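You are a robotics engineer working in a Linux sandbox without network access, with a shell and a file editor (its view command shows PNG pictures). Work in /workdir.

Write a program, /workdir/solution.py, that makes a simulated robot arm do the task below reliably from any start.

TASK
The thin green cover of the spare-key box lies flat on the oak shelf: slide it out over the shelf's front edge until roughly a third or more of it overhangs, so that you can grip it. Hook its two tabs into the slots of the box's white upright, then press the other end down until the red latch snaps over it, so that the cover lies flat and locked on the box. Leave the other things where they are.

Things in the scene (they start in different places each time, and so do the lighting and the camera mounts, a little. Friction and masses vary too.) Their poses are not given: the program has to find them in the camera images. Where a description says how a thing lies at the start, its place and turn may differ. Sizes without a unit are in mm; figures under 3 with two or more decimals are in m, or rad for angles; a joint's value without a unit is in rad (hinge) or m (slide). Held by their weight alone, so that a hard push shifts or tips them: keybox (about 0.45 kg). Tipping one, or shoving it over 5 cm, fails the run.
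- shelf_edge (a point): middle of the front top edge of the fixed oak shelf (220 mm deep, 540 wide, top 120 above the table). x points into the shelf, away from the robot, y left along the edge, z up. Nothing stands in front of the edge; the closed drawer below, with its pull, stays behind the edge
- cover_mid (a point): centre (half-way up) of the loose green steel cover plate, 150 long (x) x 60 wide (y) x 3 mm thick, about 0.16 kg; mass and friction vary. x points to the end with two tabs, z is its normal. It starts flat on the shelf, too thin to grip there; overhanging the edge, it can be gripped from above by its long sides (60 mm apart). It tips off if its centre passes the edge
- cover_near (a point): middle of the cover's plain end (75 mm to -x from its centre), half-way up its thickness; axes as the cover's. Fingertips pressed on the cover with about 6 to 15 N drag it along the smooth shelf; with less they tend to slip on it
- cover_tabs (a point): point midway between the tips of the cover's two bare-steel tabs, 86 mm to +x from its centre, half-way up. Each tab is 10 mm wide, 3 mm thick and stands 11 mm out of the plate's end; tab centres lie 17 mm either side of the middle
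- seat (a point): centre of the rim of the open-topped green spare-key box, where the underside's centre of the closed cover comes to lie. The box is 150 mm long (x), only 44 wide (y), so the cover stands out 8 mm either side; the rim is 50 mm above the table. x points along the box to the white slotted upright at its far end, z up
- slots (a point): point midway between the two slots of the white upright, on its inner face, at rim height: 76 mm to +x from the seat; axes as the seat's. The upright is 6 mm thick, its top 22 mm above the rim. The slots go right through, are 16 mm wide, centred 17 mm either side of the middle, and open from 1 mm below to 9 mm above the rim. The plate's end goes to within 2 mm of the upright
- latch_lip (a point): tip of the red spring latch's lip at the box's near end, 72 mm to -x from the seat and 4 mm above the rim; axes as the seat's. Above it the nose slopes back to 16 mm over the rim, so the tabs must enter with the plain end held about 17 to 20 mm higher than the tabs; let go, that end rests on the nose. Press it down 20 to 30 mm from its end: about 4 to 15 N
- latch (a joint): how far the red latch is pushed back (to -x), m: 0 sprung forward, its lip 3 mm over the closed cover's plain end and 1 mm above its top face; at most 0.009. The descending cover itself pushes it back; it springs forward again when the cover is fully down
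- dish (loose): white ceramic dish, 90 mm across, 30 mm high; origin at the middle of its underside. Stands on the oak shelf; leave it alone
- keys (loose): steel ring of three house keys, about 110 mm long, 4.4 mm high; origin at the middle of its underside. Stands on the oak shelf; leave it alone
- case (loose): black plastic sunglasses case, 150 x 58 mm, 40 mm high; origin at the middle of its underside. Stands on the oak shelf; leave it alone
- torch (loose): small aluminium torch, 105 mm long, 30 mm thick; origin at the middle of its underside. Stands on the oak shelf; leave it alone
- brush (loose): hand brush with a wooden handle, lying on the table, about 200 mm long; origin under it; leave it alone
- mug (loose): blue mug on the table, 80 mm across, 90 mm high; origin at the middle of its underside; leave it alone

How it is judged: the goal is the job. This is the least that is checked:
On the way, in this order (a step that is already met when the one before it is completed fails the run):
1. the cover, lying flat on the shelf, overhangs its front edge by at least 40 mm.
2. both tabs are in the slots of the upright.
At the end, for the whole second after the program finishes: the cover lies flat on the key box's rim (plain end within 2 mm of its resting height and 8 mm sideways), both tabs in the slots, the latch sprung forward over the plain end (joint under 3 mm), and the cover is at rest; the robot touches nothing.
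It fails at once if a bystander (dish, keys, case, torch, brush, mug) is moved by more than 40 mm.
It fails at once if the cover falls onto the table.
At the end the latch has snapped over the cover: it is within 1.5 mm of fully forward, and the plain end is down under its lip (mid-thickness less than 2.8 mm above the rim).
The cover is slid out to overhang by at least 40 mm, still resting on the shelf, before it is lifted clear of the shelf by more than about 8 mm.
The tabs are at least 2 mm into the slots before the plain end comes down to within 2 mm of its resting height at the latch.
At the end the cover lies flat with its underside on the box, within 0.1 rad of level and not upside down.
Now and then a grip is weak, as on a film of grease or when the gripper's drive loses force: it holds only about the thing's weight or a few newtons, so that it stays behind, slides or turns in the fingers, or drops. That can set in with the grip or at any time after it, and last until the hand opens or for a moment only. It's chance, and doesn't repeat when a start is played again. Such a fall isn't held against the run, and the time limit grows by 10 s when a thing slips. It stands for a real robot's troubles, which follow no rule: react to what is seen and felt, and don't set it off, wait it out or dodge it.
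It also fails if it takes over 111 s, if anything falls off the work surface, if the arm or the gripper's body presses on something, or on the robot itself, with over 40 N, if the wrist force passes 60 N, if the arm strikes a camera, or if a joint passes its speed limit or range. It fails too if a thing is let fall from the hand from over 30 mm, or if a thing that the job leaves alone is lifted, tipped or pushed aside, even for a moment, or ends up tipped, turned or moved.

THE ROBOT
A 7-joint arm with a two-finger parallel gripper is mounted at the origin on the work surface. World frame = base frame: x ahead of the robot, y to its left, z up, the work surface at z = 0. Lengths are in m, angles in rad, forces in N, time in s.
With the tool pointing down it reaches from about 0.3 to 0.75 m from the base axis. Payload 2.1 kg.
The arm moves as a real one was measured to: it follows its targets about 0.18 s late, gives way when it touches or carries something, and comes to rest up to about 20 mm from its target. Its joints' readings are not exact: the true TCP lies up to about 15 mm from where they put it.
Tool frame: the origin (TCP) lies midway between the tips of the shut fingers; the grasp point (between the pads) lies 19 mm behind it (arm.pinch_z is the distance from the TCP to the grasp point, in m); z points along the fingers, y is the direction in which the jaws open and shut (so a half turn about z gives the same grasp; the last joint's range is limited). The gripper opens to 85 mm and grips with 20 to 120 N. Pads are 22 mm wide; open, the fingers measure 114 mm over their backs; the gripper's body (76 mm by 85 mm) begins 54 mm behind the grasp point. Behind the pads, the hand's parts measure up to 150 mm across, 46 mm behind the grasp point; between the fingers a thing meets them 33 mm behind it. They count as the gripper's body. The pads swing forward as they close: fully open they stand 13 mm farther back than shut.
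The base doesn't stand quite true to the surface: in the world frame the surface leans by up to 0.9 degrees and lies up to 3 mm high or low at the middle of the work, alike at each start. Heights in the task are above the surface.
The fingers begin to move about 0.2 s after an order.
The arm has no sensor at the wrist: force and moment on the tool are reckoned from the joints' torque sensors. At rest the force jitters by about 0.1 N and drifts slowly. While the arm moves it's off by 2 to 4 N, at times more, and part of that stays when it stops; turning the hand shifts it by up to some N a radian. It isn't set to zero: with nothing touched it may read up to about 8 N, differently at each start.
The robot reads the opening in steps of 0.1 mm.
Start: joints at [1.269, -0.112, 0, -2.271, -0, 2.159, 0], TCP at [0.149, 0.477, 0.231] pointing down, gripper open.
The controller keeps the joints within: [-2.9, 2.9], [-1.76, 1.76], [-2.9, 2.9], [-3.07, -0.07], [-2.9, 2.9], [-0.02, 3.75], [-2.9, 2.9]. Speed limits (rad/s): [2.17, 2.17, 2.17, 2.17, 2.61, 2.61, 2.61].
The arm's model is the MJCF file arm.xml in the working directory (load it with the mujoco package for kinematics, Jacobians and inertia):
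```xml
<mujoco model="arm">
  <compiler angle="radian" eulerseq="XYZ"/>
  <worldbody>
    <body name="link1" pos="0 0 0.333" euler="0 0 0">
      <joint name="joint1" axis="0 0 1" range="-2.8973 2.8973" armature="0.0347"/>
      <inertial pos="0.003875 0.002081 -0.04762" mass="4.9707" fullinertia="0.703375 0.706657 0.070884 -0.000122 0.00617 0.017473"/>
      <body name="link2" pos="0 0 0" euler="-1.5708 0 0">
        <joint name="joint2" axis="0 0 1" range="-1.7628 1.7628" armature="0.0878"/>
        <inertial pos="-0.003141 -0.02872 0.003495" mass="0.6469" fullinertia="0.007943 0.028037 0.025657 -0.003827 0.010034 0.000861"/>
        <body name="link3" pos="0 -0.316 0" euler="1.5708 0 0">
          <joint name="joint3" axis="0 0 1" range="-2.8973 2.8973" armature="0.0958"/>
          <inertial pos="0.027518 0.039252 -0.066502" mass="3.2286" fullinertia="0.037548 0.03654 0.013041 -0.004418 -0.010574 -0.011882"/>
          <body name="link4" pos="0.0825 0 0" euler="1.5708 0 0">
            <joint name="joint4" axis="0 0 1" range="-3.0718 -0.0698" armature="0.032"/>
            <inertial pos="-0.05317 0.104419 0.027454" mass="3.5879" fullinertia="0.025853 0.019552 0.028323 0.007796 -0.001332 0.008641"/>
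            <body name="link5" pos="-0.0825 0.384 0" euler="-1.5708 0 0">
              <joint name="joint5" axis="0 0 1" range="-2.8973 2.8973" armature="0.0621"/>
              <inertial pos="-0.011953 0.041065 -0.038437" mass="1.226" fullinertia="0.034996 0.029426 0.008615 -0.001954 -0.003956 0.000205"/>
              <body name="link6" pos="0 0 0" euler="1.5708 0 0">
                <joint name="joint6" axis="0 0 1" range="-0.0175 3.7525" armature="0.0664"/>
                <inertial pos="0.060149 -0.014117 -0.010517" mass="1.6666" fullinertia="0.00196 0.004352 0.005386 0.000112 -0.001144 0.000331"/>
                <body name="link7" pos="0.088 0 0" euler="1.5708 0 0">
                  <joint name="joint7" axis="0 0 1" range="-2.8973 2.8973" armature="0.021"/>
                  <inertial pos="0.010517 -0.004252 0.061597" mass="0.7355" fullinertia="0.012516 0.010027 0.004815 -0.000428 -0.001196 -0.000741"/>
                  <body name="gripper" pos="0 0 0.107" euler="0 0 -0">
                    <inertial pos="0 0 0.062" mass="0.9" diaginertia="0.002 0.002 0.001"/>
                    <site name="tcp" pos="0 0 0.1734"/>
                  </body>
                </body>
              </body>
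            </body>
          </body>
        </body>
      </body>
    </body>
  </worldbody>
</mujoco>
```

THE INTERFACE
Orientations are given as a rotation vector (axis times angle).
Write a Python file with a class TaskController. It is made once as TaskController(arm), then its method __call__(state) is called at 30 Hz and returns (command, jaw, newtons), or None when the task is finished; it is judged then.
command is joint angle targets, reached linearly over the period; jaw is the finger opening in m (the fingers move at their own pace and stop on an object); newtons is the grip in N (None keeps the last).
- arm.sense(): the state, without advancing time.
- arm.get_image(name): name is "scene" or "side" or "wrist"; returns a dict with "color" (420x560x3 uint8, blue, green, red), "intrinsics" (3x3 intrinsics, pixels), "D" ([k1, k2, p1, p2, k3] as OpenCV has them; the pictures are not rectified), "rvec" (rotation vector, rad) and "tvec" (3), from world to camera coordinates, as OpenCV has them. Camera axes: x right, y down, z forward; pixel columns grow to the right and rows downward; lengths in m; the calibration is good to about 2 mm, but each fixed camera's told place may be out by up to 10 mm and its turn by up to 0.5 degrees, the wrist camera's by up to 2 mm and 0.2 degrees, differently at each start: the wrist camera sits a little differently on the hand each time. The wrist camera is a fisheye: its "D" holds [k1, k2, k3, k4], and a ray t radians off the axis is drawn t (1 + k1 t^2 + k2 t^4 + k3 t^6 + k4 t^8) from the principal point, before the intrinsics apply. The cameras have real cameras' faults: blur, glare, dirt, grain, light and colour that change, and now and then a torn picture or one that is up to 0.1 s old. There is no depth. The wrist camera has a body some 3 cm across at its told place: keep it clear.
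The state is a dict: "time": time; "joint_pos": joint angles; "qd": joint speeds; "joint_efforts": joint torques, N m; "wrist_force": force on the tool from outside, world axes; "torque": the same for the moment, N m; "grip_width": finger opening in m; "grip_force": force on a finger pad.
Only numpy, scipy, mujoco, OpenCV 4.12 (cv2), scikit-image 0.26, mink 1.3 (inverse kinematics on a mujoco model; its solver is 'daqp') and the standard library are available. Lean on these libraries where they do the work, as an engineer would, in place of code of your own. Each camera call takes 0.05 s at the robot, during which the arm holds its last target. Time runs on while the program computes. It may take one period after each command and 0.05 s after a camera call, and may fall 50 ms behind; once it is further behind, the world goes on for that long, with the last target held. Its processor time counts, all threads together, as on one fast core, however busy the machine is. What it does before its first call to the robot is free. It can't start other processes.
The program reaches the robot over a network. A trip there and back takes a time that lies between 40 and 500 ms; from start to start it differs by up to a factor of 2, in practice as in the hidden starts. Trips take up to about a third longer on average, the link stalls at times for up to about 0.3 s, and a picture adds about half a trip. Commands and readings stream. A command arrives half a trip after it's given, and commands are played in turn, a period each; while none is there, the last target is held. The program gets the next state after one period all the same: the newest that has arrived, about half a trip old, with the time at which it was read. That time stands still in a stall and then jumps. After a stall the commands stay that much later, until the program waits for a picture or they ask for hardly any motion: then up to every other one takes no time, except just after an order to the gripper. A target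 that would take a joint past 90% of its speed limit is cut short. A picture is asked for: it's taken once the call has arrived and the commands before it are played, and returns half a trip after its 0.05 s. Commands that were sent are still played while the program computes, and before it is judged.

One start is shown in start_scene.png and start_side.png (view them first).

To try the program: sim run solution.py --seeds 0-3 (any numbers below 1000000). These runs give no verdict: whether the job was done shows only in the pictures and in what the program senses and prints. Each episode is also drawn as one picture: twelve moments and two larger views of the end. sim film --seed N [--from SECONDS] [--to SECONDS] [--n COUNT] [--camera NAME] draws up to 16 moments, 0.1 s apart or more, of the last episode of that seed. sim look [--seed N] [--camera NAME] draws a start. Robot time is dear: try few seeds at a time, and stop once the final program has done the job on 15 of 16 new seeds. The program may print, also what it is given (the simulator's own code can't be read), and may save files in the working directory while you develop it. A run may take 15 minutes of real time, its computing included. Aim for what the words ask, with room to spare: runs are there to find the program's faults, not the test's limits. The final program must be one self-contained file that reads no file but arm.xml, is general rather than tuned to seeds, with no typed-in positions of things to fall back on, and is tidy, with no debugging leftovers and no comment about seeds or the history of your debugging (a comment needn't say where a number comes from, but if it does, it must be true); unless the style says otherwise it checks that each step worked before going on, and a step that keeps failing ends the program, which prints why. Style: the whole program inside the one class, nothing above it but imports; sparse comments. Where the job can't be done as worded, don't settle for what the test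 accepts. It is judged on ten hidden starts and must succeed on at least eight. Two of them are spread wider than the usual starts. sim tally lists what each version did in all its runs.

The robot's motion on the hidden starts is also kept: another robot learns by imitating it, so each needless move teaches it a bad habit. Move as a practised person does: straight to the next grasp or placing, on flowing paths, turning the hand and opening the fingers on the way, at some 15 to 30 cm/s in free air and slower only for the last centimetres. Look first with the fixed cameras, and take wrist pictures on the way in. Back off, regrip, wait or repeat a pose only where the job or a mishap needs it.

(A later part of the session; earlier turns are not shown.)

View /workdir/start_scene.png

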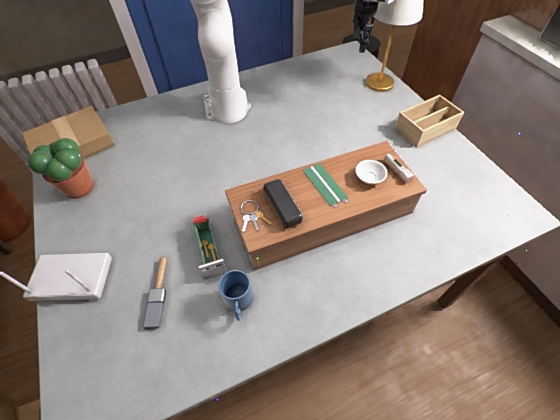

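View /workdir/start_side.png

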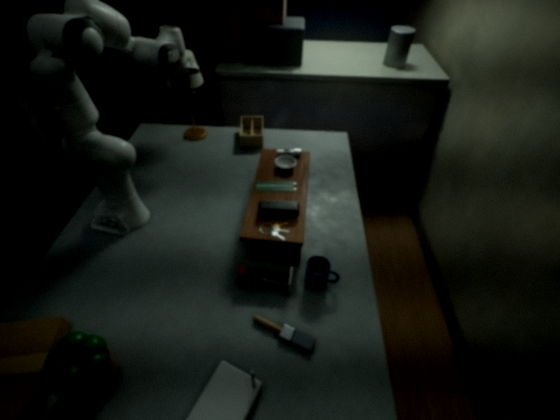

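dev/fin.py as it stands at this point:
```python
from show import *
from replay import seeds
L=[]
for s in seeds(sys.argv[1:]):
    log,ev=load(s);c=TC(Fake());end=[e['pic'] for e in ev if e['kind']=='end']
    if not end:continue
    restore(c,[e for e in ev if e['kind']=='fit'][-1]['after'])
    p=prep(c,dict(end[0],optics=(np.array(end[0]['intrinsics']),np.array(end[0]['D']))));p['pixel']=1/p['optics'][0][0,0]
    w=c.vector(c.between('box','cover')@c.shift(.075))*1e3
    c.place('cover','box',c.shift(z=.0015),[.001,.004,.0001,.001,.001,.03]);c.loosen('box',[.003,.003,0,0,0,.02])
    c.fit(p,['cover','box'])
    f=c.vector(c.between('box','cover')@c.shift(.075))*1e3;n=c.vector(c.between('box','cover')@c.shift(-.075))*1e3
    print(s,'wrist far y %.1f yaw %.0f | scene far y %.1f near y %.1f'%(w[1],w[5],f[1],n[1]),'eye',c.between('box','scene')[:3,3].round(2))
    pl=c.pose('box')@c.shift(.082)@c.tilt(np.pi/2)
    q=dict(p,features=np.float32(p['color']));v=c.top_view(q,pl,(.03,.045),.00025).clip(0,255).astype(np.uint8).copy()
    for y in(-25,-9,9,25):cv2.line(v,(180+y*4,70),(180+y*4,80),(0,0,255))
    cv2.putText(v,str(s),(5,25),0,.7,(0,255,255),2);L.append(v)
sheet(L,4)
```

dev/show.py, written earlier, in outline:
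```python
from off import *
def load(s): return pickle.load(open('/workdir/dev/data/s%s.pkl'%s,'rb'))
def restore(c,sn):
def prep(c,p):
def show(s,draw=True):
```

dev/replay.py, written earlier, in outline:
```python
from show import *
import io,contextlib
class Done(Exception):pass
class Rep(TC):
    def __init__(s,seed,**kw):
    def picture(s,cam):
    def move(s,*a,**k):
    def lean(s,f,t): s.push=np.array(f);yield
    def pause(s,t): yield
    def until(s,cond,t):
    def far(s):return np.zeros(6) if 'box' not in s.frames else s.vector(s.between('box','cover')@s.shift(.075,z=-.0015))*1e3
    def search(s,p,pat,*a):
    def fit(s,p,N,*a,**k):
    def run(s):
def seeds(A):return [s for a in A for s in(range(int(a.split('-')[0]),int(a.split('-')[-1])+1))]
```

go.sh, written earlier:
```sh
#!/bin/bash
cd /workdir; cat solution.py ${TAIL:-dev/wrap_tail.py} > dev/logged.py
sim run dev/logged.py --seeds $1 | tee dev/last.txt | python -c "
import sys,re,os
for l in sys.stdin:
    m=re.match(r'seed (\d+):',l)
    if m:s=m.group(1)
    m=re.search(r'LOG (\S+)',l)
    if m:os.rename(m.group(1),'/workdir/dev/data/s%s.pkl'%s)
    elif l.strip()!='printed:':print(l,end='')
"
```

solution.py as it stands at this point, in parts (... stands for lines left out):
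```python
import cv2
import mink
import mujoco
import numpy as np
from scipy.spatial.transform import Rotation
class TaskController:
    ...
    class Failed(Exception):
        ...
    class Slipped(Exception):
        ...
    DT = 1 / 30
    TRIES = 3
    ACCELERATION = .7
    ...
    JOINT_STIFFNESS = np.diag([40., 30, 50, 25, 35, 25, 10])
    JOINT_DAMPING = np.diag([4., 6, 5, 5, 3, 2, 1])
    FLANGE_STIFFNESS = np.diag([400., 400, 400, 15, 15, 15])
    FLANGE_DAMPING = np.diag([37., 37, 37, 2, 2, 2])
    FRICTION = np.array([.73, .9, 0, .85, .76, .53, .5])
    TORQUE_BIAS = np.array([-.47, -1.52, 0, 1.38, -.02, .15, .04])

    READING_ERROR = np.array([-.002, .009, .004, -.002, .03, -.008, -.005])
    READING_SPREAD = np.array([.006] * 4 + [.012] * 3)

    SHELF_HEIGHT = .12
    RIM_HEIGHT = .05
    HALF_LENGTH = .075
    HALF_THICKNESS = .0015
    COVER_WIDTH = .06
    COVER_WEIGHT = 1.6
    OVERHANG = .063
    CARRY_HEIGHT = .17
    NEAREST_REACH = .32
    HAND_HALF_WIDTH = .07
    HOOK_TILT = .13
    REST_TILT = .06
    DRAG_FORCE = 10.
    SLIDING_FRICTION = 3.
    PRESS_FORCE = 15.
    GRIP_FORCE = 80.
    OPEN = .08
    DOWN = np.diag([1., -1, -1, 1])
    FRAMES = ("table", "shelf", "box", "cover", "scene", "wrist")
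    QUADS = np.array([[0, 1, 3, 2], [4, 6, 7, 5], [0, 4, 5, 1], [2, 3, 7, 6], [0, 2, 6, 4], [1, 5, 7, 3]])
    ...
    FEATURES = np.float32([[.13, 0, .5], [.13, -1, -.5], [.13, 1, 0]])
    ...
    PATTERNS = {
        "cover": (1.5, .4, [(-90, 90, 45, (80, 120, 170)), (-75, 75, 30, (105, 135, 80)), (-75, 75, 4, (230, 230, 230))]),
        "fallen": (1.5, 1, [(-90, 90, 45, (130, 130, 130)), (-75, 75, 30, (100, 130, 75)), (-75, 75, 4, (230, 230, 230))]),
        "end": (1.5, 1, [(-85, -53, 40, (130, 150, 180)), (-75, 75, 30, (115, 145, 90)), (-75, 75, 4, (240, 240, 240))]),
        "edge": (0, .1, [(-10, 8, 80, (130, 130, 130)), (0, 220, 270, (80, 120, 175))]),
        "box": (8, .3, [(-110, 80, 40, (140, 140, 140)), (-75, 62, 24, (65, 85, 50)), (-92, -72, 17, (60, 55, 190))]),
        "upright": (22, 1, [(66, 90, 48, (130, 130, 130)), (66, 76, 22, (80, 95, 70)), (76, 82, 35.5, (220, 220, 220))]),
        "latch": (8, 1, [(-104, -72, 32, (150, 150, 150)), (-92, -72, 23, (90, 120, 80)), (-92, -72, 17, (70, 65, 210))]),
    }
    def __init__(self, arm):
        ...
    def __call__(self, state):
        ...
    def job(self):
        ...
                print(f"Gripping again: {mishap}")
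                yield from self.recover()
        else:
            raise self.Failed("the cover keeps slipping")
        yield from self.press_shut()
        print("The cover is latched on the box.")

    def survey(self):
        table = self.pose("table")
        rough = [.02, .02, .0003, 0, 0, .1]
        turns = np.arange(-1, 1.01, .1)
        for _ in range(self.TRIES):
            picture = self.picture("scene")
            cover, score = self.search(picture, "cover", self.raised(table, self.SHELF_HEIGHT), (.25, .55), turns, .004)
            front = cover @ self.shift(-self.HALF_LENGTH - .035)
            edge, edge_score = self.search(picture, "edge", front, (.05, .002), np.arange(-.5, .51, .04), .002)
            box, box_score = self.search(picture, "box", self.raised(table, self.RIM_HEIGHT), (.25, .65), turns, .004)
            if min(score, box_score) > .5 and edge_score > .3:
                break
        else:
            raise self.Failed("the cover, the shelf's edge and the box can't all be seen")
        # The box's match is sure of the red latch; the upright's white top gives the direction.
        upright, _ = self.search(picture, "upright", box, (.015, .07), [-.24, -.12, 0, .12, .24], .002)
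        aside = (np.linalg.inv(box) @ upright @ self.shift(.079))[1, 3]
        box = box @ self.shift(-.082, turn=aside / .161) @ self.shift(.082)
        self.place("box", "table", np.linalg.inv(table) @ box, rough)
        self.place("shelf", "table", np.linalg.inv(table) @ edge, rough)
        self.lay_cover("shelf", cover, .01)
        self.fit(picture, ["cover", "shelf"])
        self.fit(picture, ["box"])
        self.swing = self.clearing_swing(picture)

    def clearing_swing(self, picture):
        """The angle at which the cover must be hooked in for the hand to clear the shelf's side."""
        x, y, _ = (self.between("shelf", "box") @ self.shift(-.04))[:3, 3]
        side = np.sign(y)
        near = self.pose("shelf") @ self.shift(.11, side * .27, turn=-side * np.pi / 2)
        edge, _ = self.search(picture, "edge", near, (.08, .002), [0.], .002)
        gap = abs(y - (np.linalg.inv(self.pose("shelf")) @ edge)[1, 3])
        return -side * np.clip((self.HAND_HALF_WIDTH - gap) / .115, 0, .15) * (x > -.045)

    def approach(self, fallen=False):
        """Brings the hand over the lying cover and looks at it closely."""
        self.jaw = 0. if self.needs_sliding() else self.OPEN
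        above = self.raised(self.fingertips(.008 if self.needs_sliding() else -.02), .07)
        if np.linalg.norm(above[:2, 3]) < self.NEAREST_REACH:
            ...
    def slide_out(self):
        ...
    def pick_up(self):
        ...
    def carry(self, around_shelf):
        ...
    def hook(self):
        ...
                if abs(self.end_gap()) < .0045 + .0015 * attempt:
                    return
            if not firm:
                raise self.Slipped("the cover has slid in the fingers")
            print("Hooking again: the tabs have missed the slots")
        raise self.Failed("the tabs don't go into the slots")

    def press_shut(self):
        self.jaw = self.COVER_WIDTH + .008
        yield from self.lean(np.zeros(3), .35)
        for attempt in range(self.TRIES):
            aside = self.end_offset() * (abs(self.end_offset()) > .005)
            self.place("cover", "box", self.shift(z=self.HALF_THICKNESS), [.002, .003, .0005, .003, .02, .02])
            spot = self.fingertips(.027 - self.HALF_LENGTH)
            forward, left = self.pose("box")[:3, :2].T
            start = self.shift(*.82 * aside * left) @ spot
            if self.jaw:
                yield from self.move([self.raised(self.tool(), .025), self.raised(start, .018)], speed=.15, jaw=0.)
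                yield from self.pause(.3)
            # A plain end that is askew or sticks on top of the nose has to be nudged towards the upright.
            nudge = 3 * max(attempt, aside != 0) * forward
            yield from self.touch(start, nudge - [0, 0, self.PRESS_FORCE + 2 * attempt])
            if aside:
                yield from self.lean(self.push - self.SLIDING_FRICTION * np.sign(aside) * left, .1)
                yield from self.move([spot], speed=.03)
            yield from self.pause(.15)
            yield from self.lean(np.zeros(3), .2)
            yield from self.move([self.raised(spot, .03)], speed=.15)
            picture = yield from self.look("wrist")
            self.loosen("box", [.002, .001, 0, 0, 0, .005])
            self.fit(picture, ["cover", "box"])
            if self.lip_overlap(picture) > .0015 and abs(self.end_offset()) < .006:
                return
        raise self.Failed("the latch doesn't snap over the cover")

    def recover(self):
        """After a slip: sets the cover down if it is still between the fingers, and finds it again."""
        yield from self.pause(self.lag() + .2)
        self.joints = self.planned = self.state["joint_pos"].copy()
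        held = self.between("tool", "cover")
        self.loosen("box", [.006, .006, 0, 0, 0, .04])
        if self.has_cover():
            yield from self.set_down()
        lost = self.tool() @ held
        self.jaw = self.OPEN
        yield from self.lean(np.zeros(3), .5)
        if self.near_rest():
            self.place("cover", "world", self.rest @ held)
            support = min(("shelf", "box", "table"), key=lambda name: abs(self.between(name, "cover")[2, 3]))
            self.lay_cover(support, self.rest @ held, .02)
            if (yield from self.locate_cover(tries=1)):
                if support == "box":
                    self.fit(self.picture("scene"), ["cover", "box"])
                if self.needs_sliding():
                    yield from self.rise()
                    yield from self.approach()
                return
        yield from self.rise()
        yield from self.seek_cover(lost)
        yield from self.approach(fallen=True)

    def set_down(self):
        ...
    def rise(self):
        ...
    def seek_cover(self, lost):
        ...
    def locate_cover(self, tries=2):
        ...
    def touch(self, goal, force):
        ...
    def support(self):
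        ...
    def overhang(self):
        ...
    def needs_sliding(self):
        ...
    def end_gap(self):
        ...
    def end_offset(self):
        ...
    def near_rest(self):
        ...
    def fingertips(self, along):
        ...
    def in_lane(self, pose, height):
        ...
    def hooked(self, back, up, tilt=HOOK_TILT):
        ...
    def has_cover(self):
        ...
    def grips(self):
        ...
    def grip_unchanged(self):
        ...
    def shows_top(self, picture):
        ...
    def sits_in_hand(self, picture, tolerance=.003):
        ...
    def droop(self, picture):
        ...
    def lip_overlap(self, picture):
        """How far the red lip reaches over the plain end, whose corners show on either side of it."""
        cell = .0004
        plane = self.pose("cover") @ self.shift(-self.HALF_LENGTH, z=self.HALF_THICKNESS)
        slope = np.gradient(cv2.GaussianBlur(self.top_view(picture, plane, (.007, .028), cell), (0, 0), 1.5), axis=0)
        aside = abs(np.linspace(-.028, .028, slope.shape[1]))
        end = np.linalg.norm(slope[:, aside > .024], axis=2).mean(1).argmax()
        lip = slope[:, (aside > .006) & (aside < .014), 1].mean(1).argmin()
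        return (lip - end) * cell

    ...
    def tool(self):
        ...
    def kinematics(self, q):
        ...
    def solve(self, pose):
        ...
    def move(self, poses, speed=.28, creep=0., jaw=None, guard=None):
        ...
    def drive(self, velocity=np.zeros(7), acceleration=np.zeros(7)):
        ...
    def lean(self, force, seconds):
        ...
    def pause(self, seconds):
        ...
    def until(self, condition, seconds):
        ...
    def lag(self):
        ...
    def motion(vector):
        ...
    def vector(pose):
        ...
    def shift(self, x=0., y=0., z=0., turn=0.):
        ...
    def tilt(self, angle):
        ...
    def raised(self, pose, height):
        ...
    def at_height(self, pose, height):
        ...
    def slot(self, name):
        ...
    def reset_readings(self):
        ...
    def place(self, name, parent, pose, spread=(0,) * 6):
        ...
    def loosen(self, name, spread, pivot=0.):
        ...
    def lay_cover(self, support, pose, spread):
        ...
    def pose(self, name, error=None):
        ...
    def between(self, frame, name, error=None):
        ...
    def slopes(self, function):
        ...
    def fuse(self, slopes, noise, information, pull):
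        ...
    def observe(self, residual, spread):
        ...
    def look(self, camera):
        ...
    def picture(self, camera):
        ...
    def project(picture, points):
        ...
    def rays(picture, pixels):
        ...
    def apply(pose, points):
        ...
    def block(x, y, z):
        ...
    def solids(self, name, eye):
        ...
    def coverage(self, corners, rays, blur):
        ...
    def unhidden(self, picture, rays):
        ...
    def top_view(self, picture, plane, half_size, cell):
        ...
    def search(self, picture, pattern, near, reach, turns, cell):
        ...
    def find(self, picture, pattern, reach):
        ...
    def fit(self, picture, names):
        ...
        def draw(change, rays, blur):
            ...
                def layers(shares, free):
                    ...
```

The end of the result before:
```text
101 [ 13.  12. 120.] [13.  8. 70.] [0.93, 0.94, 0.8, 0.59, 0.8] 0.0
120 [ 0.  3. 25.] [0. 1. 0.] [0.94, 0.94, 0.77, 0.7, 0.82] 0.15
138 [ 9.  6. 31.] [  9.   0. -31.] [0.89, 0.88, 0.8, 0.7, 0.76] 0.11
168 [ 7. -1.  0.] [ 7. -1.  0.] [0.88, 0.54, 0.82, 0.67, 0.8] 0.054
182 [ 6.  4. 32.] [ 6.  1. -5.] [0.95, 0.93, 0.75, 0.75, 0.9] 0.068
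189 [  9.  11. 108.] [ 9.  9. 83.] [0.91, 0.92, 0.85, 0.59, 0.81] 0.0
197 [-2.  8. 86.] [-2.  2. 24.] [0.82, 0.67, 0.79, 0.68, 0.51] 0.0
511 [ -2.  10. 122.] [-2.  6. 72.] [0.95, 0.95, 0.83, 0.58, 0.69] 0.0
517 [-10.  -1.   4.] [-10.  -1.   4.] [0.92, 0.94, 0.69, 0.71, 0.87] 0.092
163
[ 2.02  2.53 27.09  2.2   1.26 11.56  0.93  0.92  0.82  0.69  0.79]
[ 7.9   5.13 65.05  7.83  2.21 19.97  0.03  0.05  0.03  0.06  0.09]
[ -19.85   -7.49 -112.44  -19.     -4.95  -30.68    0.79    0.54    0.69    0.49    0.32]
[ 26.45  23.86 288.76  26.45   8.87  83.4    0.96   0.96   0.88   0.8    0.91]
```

```bash
cd /workdir; python - <<'E'
s=open('solution.py').read()
a=s.index("    def survey(");b=s.index("    def clearing_swing(")
s=s[:a]+'''    def survey(self):
        for _ in range(self.TRIES):
            picture = self.picture("scene")
            if self.survey_shelf(picture) and self.survey_box(picture):
                self.swing = self.clearing_swing(picture)
                return
        raise self.Failed("the cover, the shelf's edge and the box can't all be seen")

    def survey_shelf(self, picture):
        top = self.raised(self.pose("table"), self.SHELF_HEIGHT)
        cover, score = self.search(picture, "cover", top, (.25, .55), np.arange(-1, 1.01, .1), .004)
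        front = cover @ self.shift(-self.HALF_LENGTH - .035)
        edge, edge_score = self.search(picture, "edge", front, (.05, .002), np.arange(-.5, .51, .04), .002)
        if score < .5 or edge_score < .3:
            return False
        self.place("shelf", "table", np.linalg.inv(self.pose("table")) @ edge, self.ROUGHLY_PLACED)
        self.lay_cover("shelf", cover, .01)
        self.fit(picture, ["cover", "shelf"])
        return True

    def survey_box(self, picture):
        rim = self.raised(self.pose("table"), self.RIM_HEIGHT)
        box, score = self.search(picture, "box", rim, (.25, .65), np.arange(-1, 1.01, .1), .004)
        if score < .5:
            return False
        # That match is sure of the red latch; the upright's white top gives the direction.
        upright, _ = self.search(picture, "upright", box, (.015, .07), [-.24, -.12, 0, .12, .24], .002)
        aside = (np.linalg.inv(box) @ upright @ self.shift(.079))[1, 3]
        box = box @ self.shift(-.082, turn=aside / .161) @ self.shift(.082)
        self.place("box", "table", np.linalg.inv(self.pose("table")) @ box, self.ROUGHLY_PLACED)
        self.fit(picture, ["box"])
        return True

'''+s[b:]
s=s.replace("""    READING_SPREAD = np.array([.006] * 4 + [.012] * 3)
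""","""    READING_SPREAD = np.array([.006] * 4 + [.012] * 3)
    ROUGHLY_PLACED = (.02, .02, .0003, 0, 0, .1)
""")
open('solution.py','w').write(s)
E
cd dev; export OMP_NUM_THREADS=1; python t5.py; cd ..; dev/go.sh 120,517,138; python dev/summ.py 120 517 138; cd dev; cp v.png v3.png; python fin.py 120 517 138
```

View /workdir/dev/v3.png

```text
120 [ 3.  3. 25.] [3. 1. 0.] [0.94, 0.94, 0.77, 0.7, 0.82] 0.15
138 [-2.  3. 35.] [ -2.  -2. -27.] [0.89, 0.88, 0.81, 0.7, 0.76] 0.108
168 [ 5.  0. -0.] [  5.  -1. -13.] [0.88, 0.54, 0.82, 0.7, 0.8] 0.052
182 [ 1.  2. 35.] [ 1. -0. 10.] [0.95, 0.93, 0.76, 0.76, 0.89] 0.064
189 [  2.  10. 108.] [ 2.  9. 95.] [0.91, 0.92, 0.85, 0.59, 0.81] 0.0
195 [-0. -2. -6.] [-0. -1.  6.] [0.95, 0.92, 0.8, 0.71, 0.84] 0.008
197 [-8.  5. 87.] [-8.  0. 37.] [0.82, 0.67, 0.78, 0.7, 0.51] 0.0
506 [ -1.   6. 102.] [-1.  4. 78.] [0.95, 0.94, 0.84, 0.67, 0.74] 0.0
517 [-2.  0.  4.] [-2.  0.  4.] [0.92, 0.94, 0.69, 0.7, 0.87] 0.093
163
[-0.87  2.25 29.44 -0.68  0.79 11.54  0.93  0.92  0.82  0.69  0.79]
[ 3.16  5.05 66.09  3.17  1.45 19.86  0.03  0.05  0.03  0.06  0.09]
[ -10.38   -8.58 -113.22  -10.38   -3.29  -51.11    0.79    0.54    0.69    0.54    0.32]
[  6.13  23.73 273.04   8.05   9.07  95.4    0.96   0.96   0.87   0.79   0.91]
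seed 120: ran (31.57 s, 1.75 s of it while the program computed)
  peaks (forces smoothed over 0.04 s; joint_speed as a share of its limit): {'wrist_N': 18.26, 'joint_speed': 0.38}
    lip -0.4
    lip -0.4
    lip -0.4
    Stopped: the latch doesn't snap over the cover
seed 517: ran (22.65 s, 1.53 s of it while the program computed)
  peaks (forces smoothed over 0.04 s; joint_speed as a share of its limit): {'wrist_N': 16.77, 'joint_speed': 0.45}
    lip 2.8
    The cover is latched on the box.
seed 138: ran (22.52 s, 1.58 s of it while the program computed)
  peaks (forces smoothed over 0.04 s; joint_speed as a share of its limit): {'wrist_N': 16.58, 'joint_speed': 0.41}
    lip 2.4
    The cover is latched on the box.
seed 120 drawn, picture: /workdir/pics/film_39_120.png
seed 138 drawn, picture: /workdir/pics/film_39_138.png
seed 517 drawn, picture: /workdir/pics/film_39_517.png
3 run
120 T28.9 co93 ed93 bo76 up67 ed83 en75 en81 en76 en79 la88 en74 la66 pressdz 0.1 
     oh63 s[53.7 -2.8  3.4]>[53.6 -4.9  3.9] w[74.9 -0.1  0.4]>[71.1  0.3  0.2] w[75. -0. -0.]>[74.2 -1.7  1.3] w[75.  0.  0.]>[74.3 -2.4  1.1] w[75. -0.  0.]>[75.  -2.4  0.5] 
     track 0.2,-0.3,0.6 2.1,-0.6,-0.9 0.6,0.1,-0.1 -0.5,-0.8,-1.0 0.0,-0.5,-0.4 -1.0,0.1,-0.6 1.0,0.0,-0.1 0.3,0.1,0.1 0.8,-1.9,-0.0 dq [  0.  10.   8.  -2.  39. -19.  -4.]
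517 T20.4 co93 ed94 bo69 up69 ed87 en95 en88 en84 en74 la86 en65 la79 pressdz 0.5 
     oh59 s[55.5 -1.4  3.8]>[55.6  1.7  3.1] w[74.1  0.5  1.3]>[73.1 -0.6  1.2] w[75.  0. -0.]>[75.6 -2.2  0. ] 
     track -0.1,-0.1,0.1 0.8,-0.3,0.9 0.4,0.3,-0.8 -0.0,-0.4,-0.4 0.1,-0.4,-0.7 0.8,-0.1,-1.4 0.8,-0.1,0.2 dq [ -6.   9.   2.  -6.  20. -13.  -3.]
138 T20.3 co91 ed89 bo82 up70 ed77 en96 en90 en88 en70 la90 en61 la83 pressdz -0.8 
     oh57 s[55.  -1.3  2.9]>[54.4 -0.8  5. ] w[74.5 -0.   0.8]>[73.4 -1.1  1.1] w[75.  0.  0.]>[74.4 -2.3  0.3] 
     track 0.0,-0.1,0.3 2.6,-0.6,-1.1 -0.1,0.3,0.6 -0.7,-0.2,0.4 -0.2,-0.6,0.0 0.5,-0.0,-0.8 0.7,0.1,-0.2 dq [ -5.   6.   3.  -8.  21. -13.  -7.]
120 wrist far y -2.4 yaw 1 | scene far y -1.7 near y -2.7 eye [0.59 0.05 0.82]
517 wrist far y -2.2 yaw -3 | scene far y -2.1 near y -5.3 eye [0.56 0.12 0.83]
138 wrist far y -2.3 yaw -6 | scene far y -2.2 near y -2.6 eye [0.59 0.11 0.86]
```

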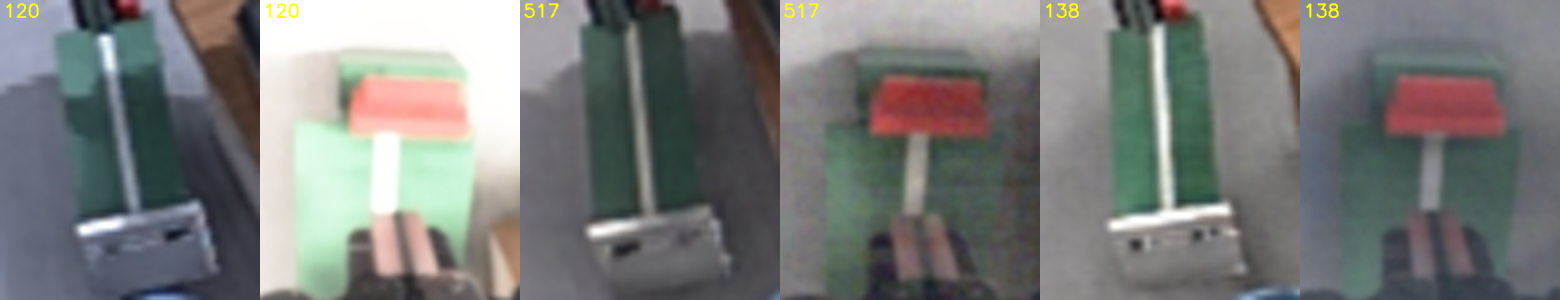

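```bash
cd /workdir/dev; export OMP_NUM_THREADS=1; cat > pr.py <<'E'
from show import *
pan=[]
for s in sys.argv[1:]:
    log,ev=load(s);t0=[l['time'] for l in log if l['where'].startswith('press')][0];log=[l for l in log if t0-1.5<l['time']<t0+5.5];A=lambda k:np.array([l[k] for l in log]);t=A('time')
    c=TC(Fake());restore(c,[e for e in ev if e['kind']=='fit'][-1]['after']);B=np.linalg.inv(c.pose('box'))
    P=np.array([(B@c.kinematics(q+c.error[-7:]))[:3,3] for q in A('joint_pos')])*1e3;Q=np.array([(B@c.kinematics(q+c.error[-7:]))[:3,3] for q in A('plan')])*1e3
    F=A('wrist_force')@B[:3,:3].T
    pan+=[(s+' x+45,y,z meas, plan',t,np.c_[P+[45,0,0],Q+[45,0,0]]),('F',t,F-F[0])]
plot(pan,H=280)
E
python pr.py 120 517
```

View /workdir/dev/v.png

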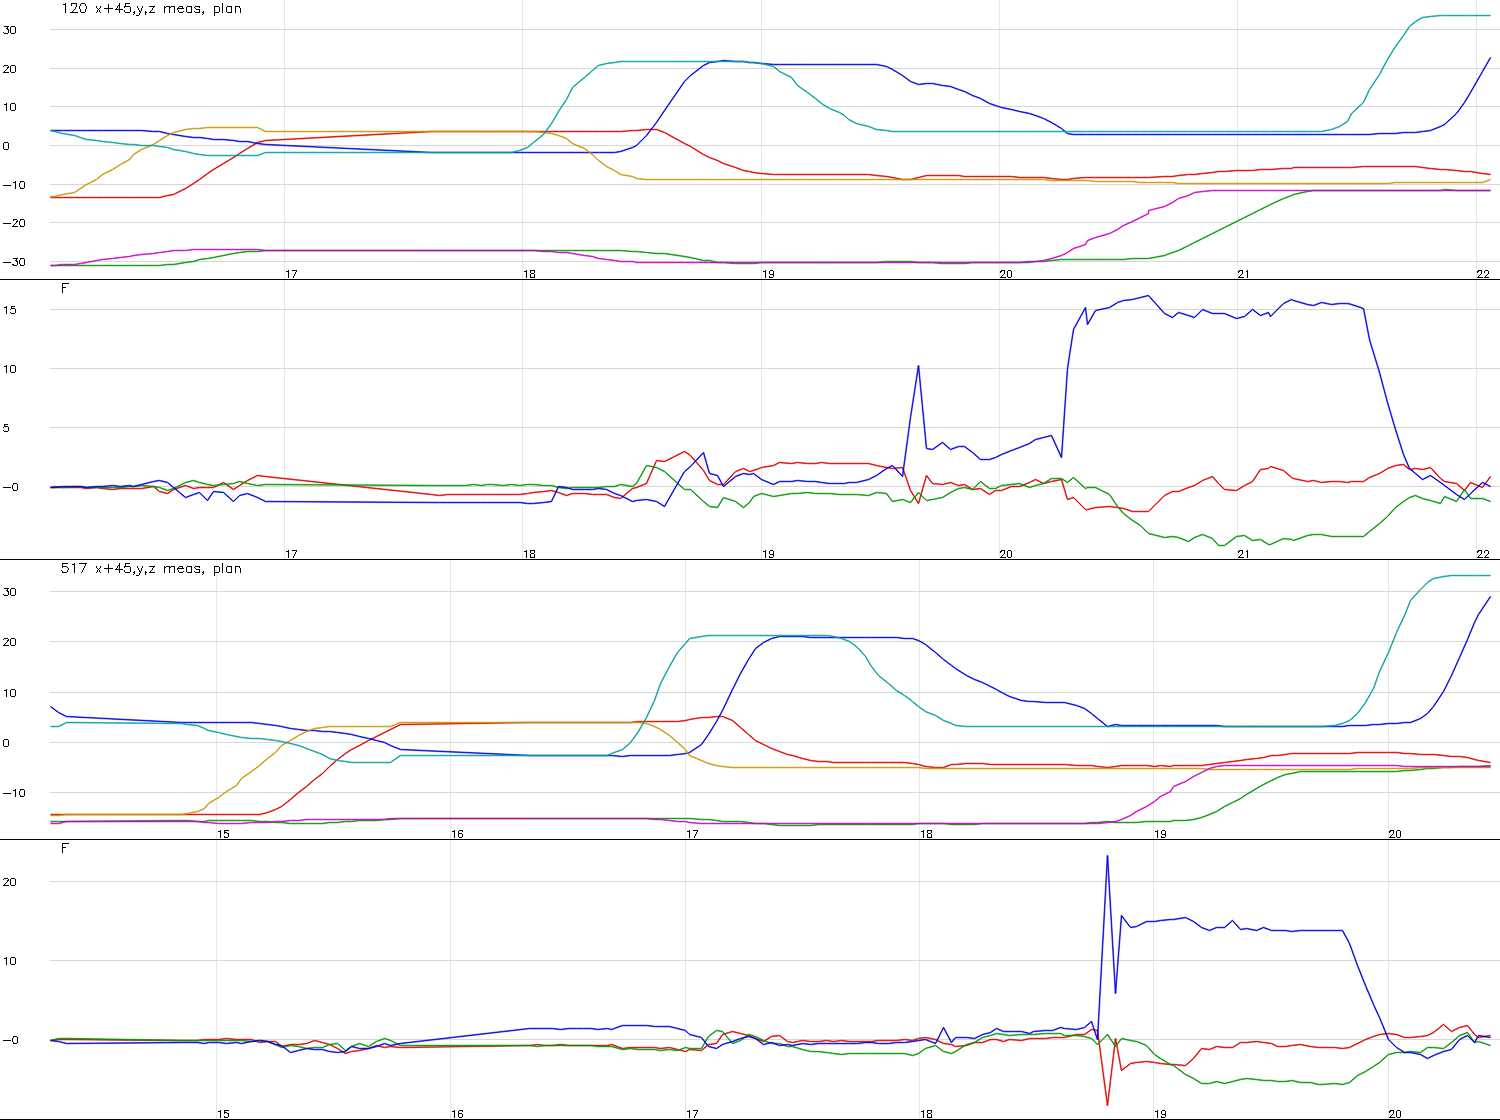

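```bash
cd /workdir; python - <<'E'
s=open('solution.py').read()
a=s.index("    def press_shut(");b=s.index("    def recover(")
s=s[:a]+'''    def press_shut(self):
        self.jaw = self.COVER_WIDTH + .008
        yield from self.lean(np.zeros(3), .35)
        for attempt in range(self.TRIES):
            aside = self.end_offset() * (abs(self.end_offset()) > .004)
            self.place("cover", "box", self.shift(z=self.HALF_THICKNESS), [.002, .003, .0005, .003, .02, .02])
            forward, left, up = self.pose("box")[:3, :3].T
            spot = self.fingertips(.027 - self.HALF_LENGTH)
            start = self.shift(*.85 * aside * left) @ spot
            if self.jaw:
                yield from self.move([self.raised(self.tool(), .025), self.raised(start, .018)], speed=.15, jaw=0.)
                yield from self.pause(.3)
            # A plain end that sticks on top of the nose has to be nudged towards the upright.
            force = 3 * attempt * forward - (self.PRESS_FORCE + 2 * attempt) * up
            if aside:
                # Straighten it with a light touch, or the box comes along.
                yield from self.touch(start, forward - 2 * np.sign(aside) * left - 6 * up)
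                yield from self.move([spot], speed=.04)
                yield from self.lean(force, .25)
            else:
                yield from self.touch(spot, force)
            yield from self.pause(.15)
            yield from self.lean(np.zeros(3), .2)
            yield from self.move([self.raised(spot, .03)], speed=.15)
            picture = yield from self.look("wrist")
            self.loosen("box", [.002, .001, 0, 0, 0, .005 + 3 * abs(aside)], self.HALF_LENGTH)
            self.loosen("cover", [0, 0, 0, 0, 0, 3 * abs(aside)], self.HALF_LENGTH)
            self.find(picture, "latch", .015)
            self.find(picture, "end", .015)
            self.fit(picture, ["cover", "box"])
            if self.lip_overlap(picture) > .0015 and abs(self.end_offset()) < .006:
                return
        raise self.Failed("the latch doesn't snap over the cover")

'''+s[b:]
open('solution.py','w').write(s)
E
cd dev; export OMP_NUM_THREADS=1; cat > lp.py <<'E'
from show import *
from replay import seeds
L=[]
for s in seeds(sys.argv[1:]):
    log,ev=load(s);c=TC(Fake());o=[]
    for e in ev:
        if e['kind']=='picture':
            p=prep(c,e['pic']);k=e['after']['k']
            if k and log[k-1]['where'].startswith('press'):
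                restore(c,e['after']);aside=.015 if s in(120,517,138) else 0
                c.loosen("box", [.002, .001, 0, 0, 0, .005 + 3 * abs(aside)], .075);c.loosen("cover", [0, 0, 0, 0, 0, 3 * abs(aside)], .075)
                a=c.find(p,'latch',.015);sc=c.search(p,'end',c.pose('cover'),(.015,.015),[0.],.001)[1];b=c.find(p,'end',.015);x=c.between('box','cover')[0,3];c.fit(p,['cover','box'])
                o.append('%d%d %.2f x%.1f>%.1f off %.1f lip %.1f'%(a,b,sc,x*1e3,c.between('box','cover')[0,3]*1e3,c.end_offset()*1e3,c.lip_overlap(p)*1e3));L.append(cv2.resize(overlay(c,p,['cover','box']),(260,300)))
    print(s,*o,sep=' | ')
sheet(L,7)
E
python lp.py 120 517 138 157 168 190 513 105 119 128 130 135 143 146 12 20 21 22 24 5
```

View /workdir/dev/v.png

```text
120 | 11 0.73 x2.0>-0.0 off -5.7 lip -0.4 | 11 0.73 x2.0>0.2 off -5.6 lip -0.8 | 11 0.73 x2.4>0.2 off -5.7 lip -0.4
517 | 11 0.60 x2.0>1.5 off -2.1 lip 2.4
138 | 11 0.58 x2.0>1.3 off -2.2 lip 2.4
157 | 11 0.68 x1.6>0.1 off 1.6 lip 2.8
168 | 11 0.64 x4.7>3.0 off -2.1 lip 2.4
190 | 11 0.64 x1.2>0.7 off -0.2 lip 2.8
513 | 11 0.62 x1.6>1.4 off -1.0 lip 2.8
105 | 11 0.65 x1.6>0.5 off -2.4 lip 3.2
119 | 11 0.61 x2.0>1.7 off 2.8 lip 3.2
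128 | 11 0.62 x1.6>0.6 off 2.9 lip 2.4
130 | 11 0.62 x1.2>0.2 off 1.2 lip 2.4
135 | 11 0.62 x1.6>1.1 off 2.4 lip 3.2
143 | 11 0.72 x1.6>1.5 off 1.1 lip 3.6
146 | 11 0.62 x1.6>0.9 off 1.3 lip 3.2
12 | 11 0.65 x1.6>3.4 off -2.4 lip 0.0 | 11 0.67 x3.4>2.0 off -1.8 lip 3.2
20 | 11 0.65 x1.6>0.8 off 1.6 lip 3.2
21 | 11 0.63 x1.6>0.6 off 2.4 lip 2.8
22 | 11 0.62 x2.0>2.2 off 0.3 lip 2.4
24 | 11 0.71 x1.6>0.6 off -0.5 lip 3.6
5
```

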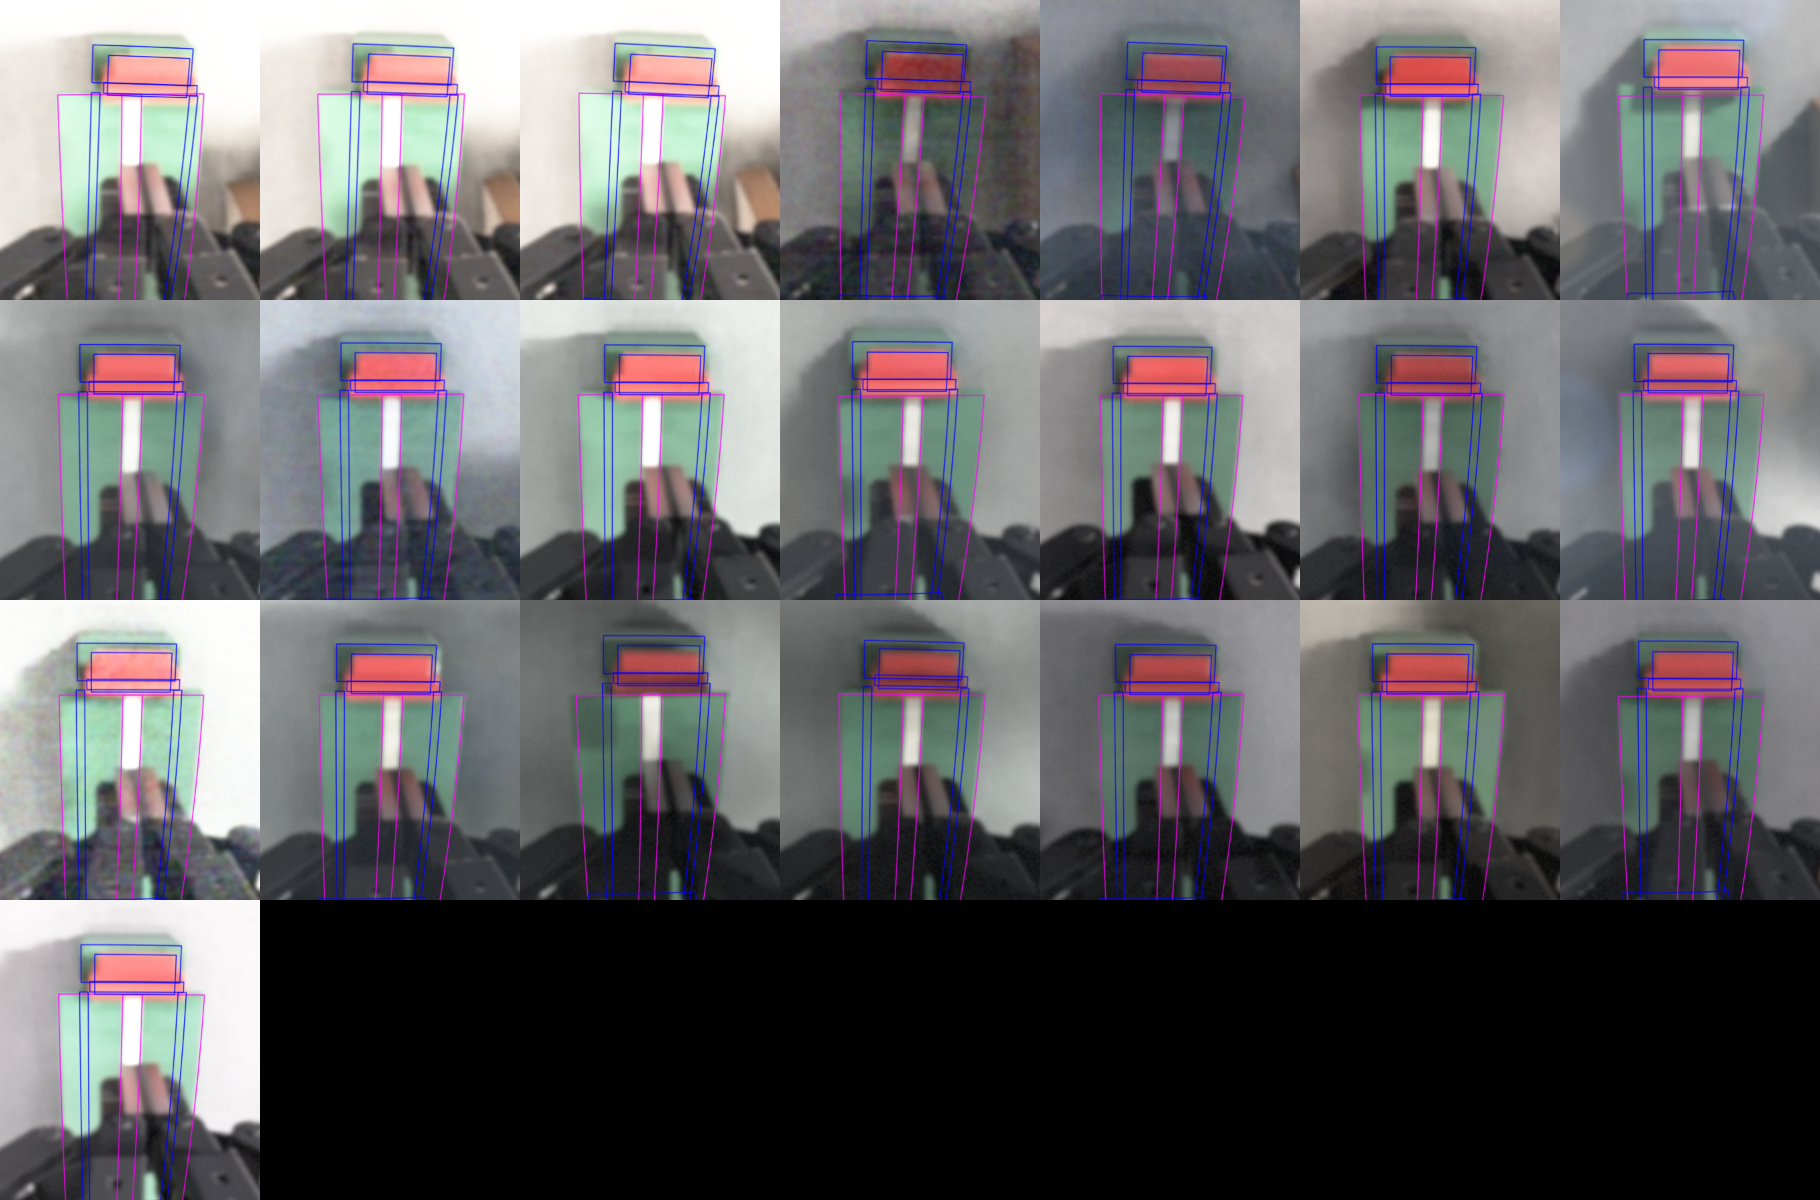

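```bash
cd /workdir; python - <<'E'
s=open('solution.py').read()
def rep(a,b):
    global s
    assert s.count(a)==1,a
    s=s.replace(a,b)
rep("""            self.loosen("box", [.002, .001, 0, 0, 0, .005 + 3 * abs(aside)], self.HALF_LENGTH)
            self.loosen("cover", [0, 0, 0, 0, 0, 3 * abs(aside)], self.HALF_LENGTH)
            self.find(picture, "latch", .015)
            self.find(picture, "end", .015)
""","""            self.loosen("box", [.002, .001, 0, 0, 0, .005])
            if aside:
                for name, pattern in (("box", "latch"), ("cover", "end")):
                    self.loosen(name, [0, 0, 0, 0, 0, .05], self.HALF_LENGTH)
                    self.find(picture, pattern, .015)
""")
rep("aside = abs(np.linspace(-.028, .028, slope.shape[1]))","aside = abs(np.linspace(-.028, .028, slope.shape[1]) + self.end_offset())")
open('solution.py','w').write(s)
t=open('dev/lp.py').read()
a=t.index('                c.loosen("box"');b=t.index('x=c.between')
t=t[:a]+'''                c.loosen("box", [.002, .001, 0, 0, 0, .005]);a=b=sc=0
                if aside:
                    for name, pattern in (("box", "latch"), ("cover", "end")):c.loosen(name, [0, 0, 0, 0, 0, .05], .075);c.find(p, pattern, .015)
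                '''+t[b:]
open('dev/lp.py','w').write(t)
E
cd dev; export OMP_NUM_THREADS=1; python lp.py 120 517 138 157 168 190 513 105 119 128 130 135 143 146 12 20 21 22 24; cd ..; dev/go.sh 120,182; python dev/summ.py 120 182; cd dev; cp v.png v3.png; python fin.py 120 182; python pr.py 120 182
```

View /workdir/dev/v3.png

View /workdir/dev/v.png

```text
120 | 00 0.00 x2.0>-0.0 off -5.7 lip 5.2 | 00 0.00 x2.0>0.2 off -5.6 lip 5.2 | 00 0.00 x2.4>0.2 off -5.7 lip 5.2
517 | 00 0.00 x2.0>1.5 off -2.1 lip 2.8
138 | 00 0.00 x2.0>1.3 off -2.2 lip 2.8
157 | 00 0.00 x0.0>-0.9 off 1.6 lip 2.8
168 | 00 0.00 x0.0>-0.6 off -2.3 lip 2.8
190 | 00 0.00 x0.0>0.3 off -0.2 lip 2.8
513 | 00 0.00 x0.0>0.2 off -0.9 lip 3.2
105 | 00 0.00 x0.0>-0.0 off -2.4 lip 3.6
119 | 00 0.00 x0.0>0.2 off 2.7 lip 3.2
128 | 00 0.00 x-0.0>0.2 off 2.6 lip 2.4
130 | 00 0.00 x0.0>0.1 off 1.1 lip 2.4
135 | 00 0.00 x0.0>0.4 off 2.1 lip 3.6
143 | 00 0.00 x0.0>0.4 off 1.1 lip 3.6
146 | 00 0.00 x0.0>0.3 off 1.5 lip 3.2
12 | 00 0.00 x-0.0>3.1 off -2.4 lip 0.0 | 00 0.00 x3.1>1.7 off -1.7 lip 3.2
20 | 00 0.00 x0.0>0.6 off 1.5 lip 3.2
21 | 00 0.00 x0.0>-0.3 off 2.4 lip 2.8
22 | 00 0.00 x-0.0>1.1 off 0.3 lip 2.4
24 | 00 0.00 x0.0>0.1 off -0.6 lip 3.2
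seed 120: ran (24.52 s, 1.59 s of it while the program computed)
  peaks (forces smoothed over 0.04 s; joint_speed as a share of its limit): {'wrist_N': 14.02, 'joint_speed': 0.37}
    lip 4.4
    The cover is latched on the box.
seed 182: ran (23.52 s, 1.62 s of it while the program computed)
  peaks (forces smoothed over 0.04 s; joint_speed as a share of its limit): {'wrist_N': 14.36, 'joint_speed': 0.45}
    lip 2.8
    The cover is latched on the box.
seed 120 drawn, picture: /workdir/pics/film_41_120.png
seed 182 drawn, picture: /workdir/pics/film_41_182.png
2 run
120 T21.9 co93 ed93 bo76 up67 ed83 en74 en81 en77 en80 la88 en74 la66 la83 en74 pressdz -0.5 
     oh63 s[53.7 -2.8  3.4]>[53.7 -4.8  3.7] w[74.9 -0.1  0.5]>[71.   0.7  0.1] w[77.   0.4 -0. ]>[75.3  0.5  1.9] 
     track 0.3,-0.3,0.5 2.1,-0.6,-1.0 0.6,0.1,-0.1 -0.7,-0.6,-0.5 0.0,-0.5,-0.4 -1.0,0.1,-0.7 0.7,-0.8,0.0 dq [  0.  10.   6.  -1.  37. -16.  -7.]
182 T21.1 co96 ed94 bo76 up76 ed90 en94 en92 en81 en75 la89 en68 la86 la89 en64 pressdz -0.6 
     oh59 s[55.8 -1.   2. ]>[55.2  0.1  4.1] w[75.7  1.3  0.7]>[73.6  1.7  0.3] w[77.   0.2 -0. ]>[76.3  0.8  0.8] 
     track -0.1,0.0,0.1 0.7,-0.3,-0.1 -0.0,0.6,0.3 -0.4,-0.9,1.0 -0.1,-0.3,0.8 0.9,-0.4,-0.9 0.5,-0.4,0.6 dq [ -3.   8.   3.  -7.  25. -12.   0.]
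120 wrist far y 0.5 yaw -9 | scene far y -1.3 near y -3.2 eye [0.6  0.04 0.82]
182 wrist far y 0.8 yaw 0 | scene far y -0.9 near y -2.5 eye [0.55 0.13 0.84]
```

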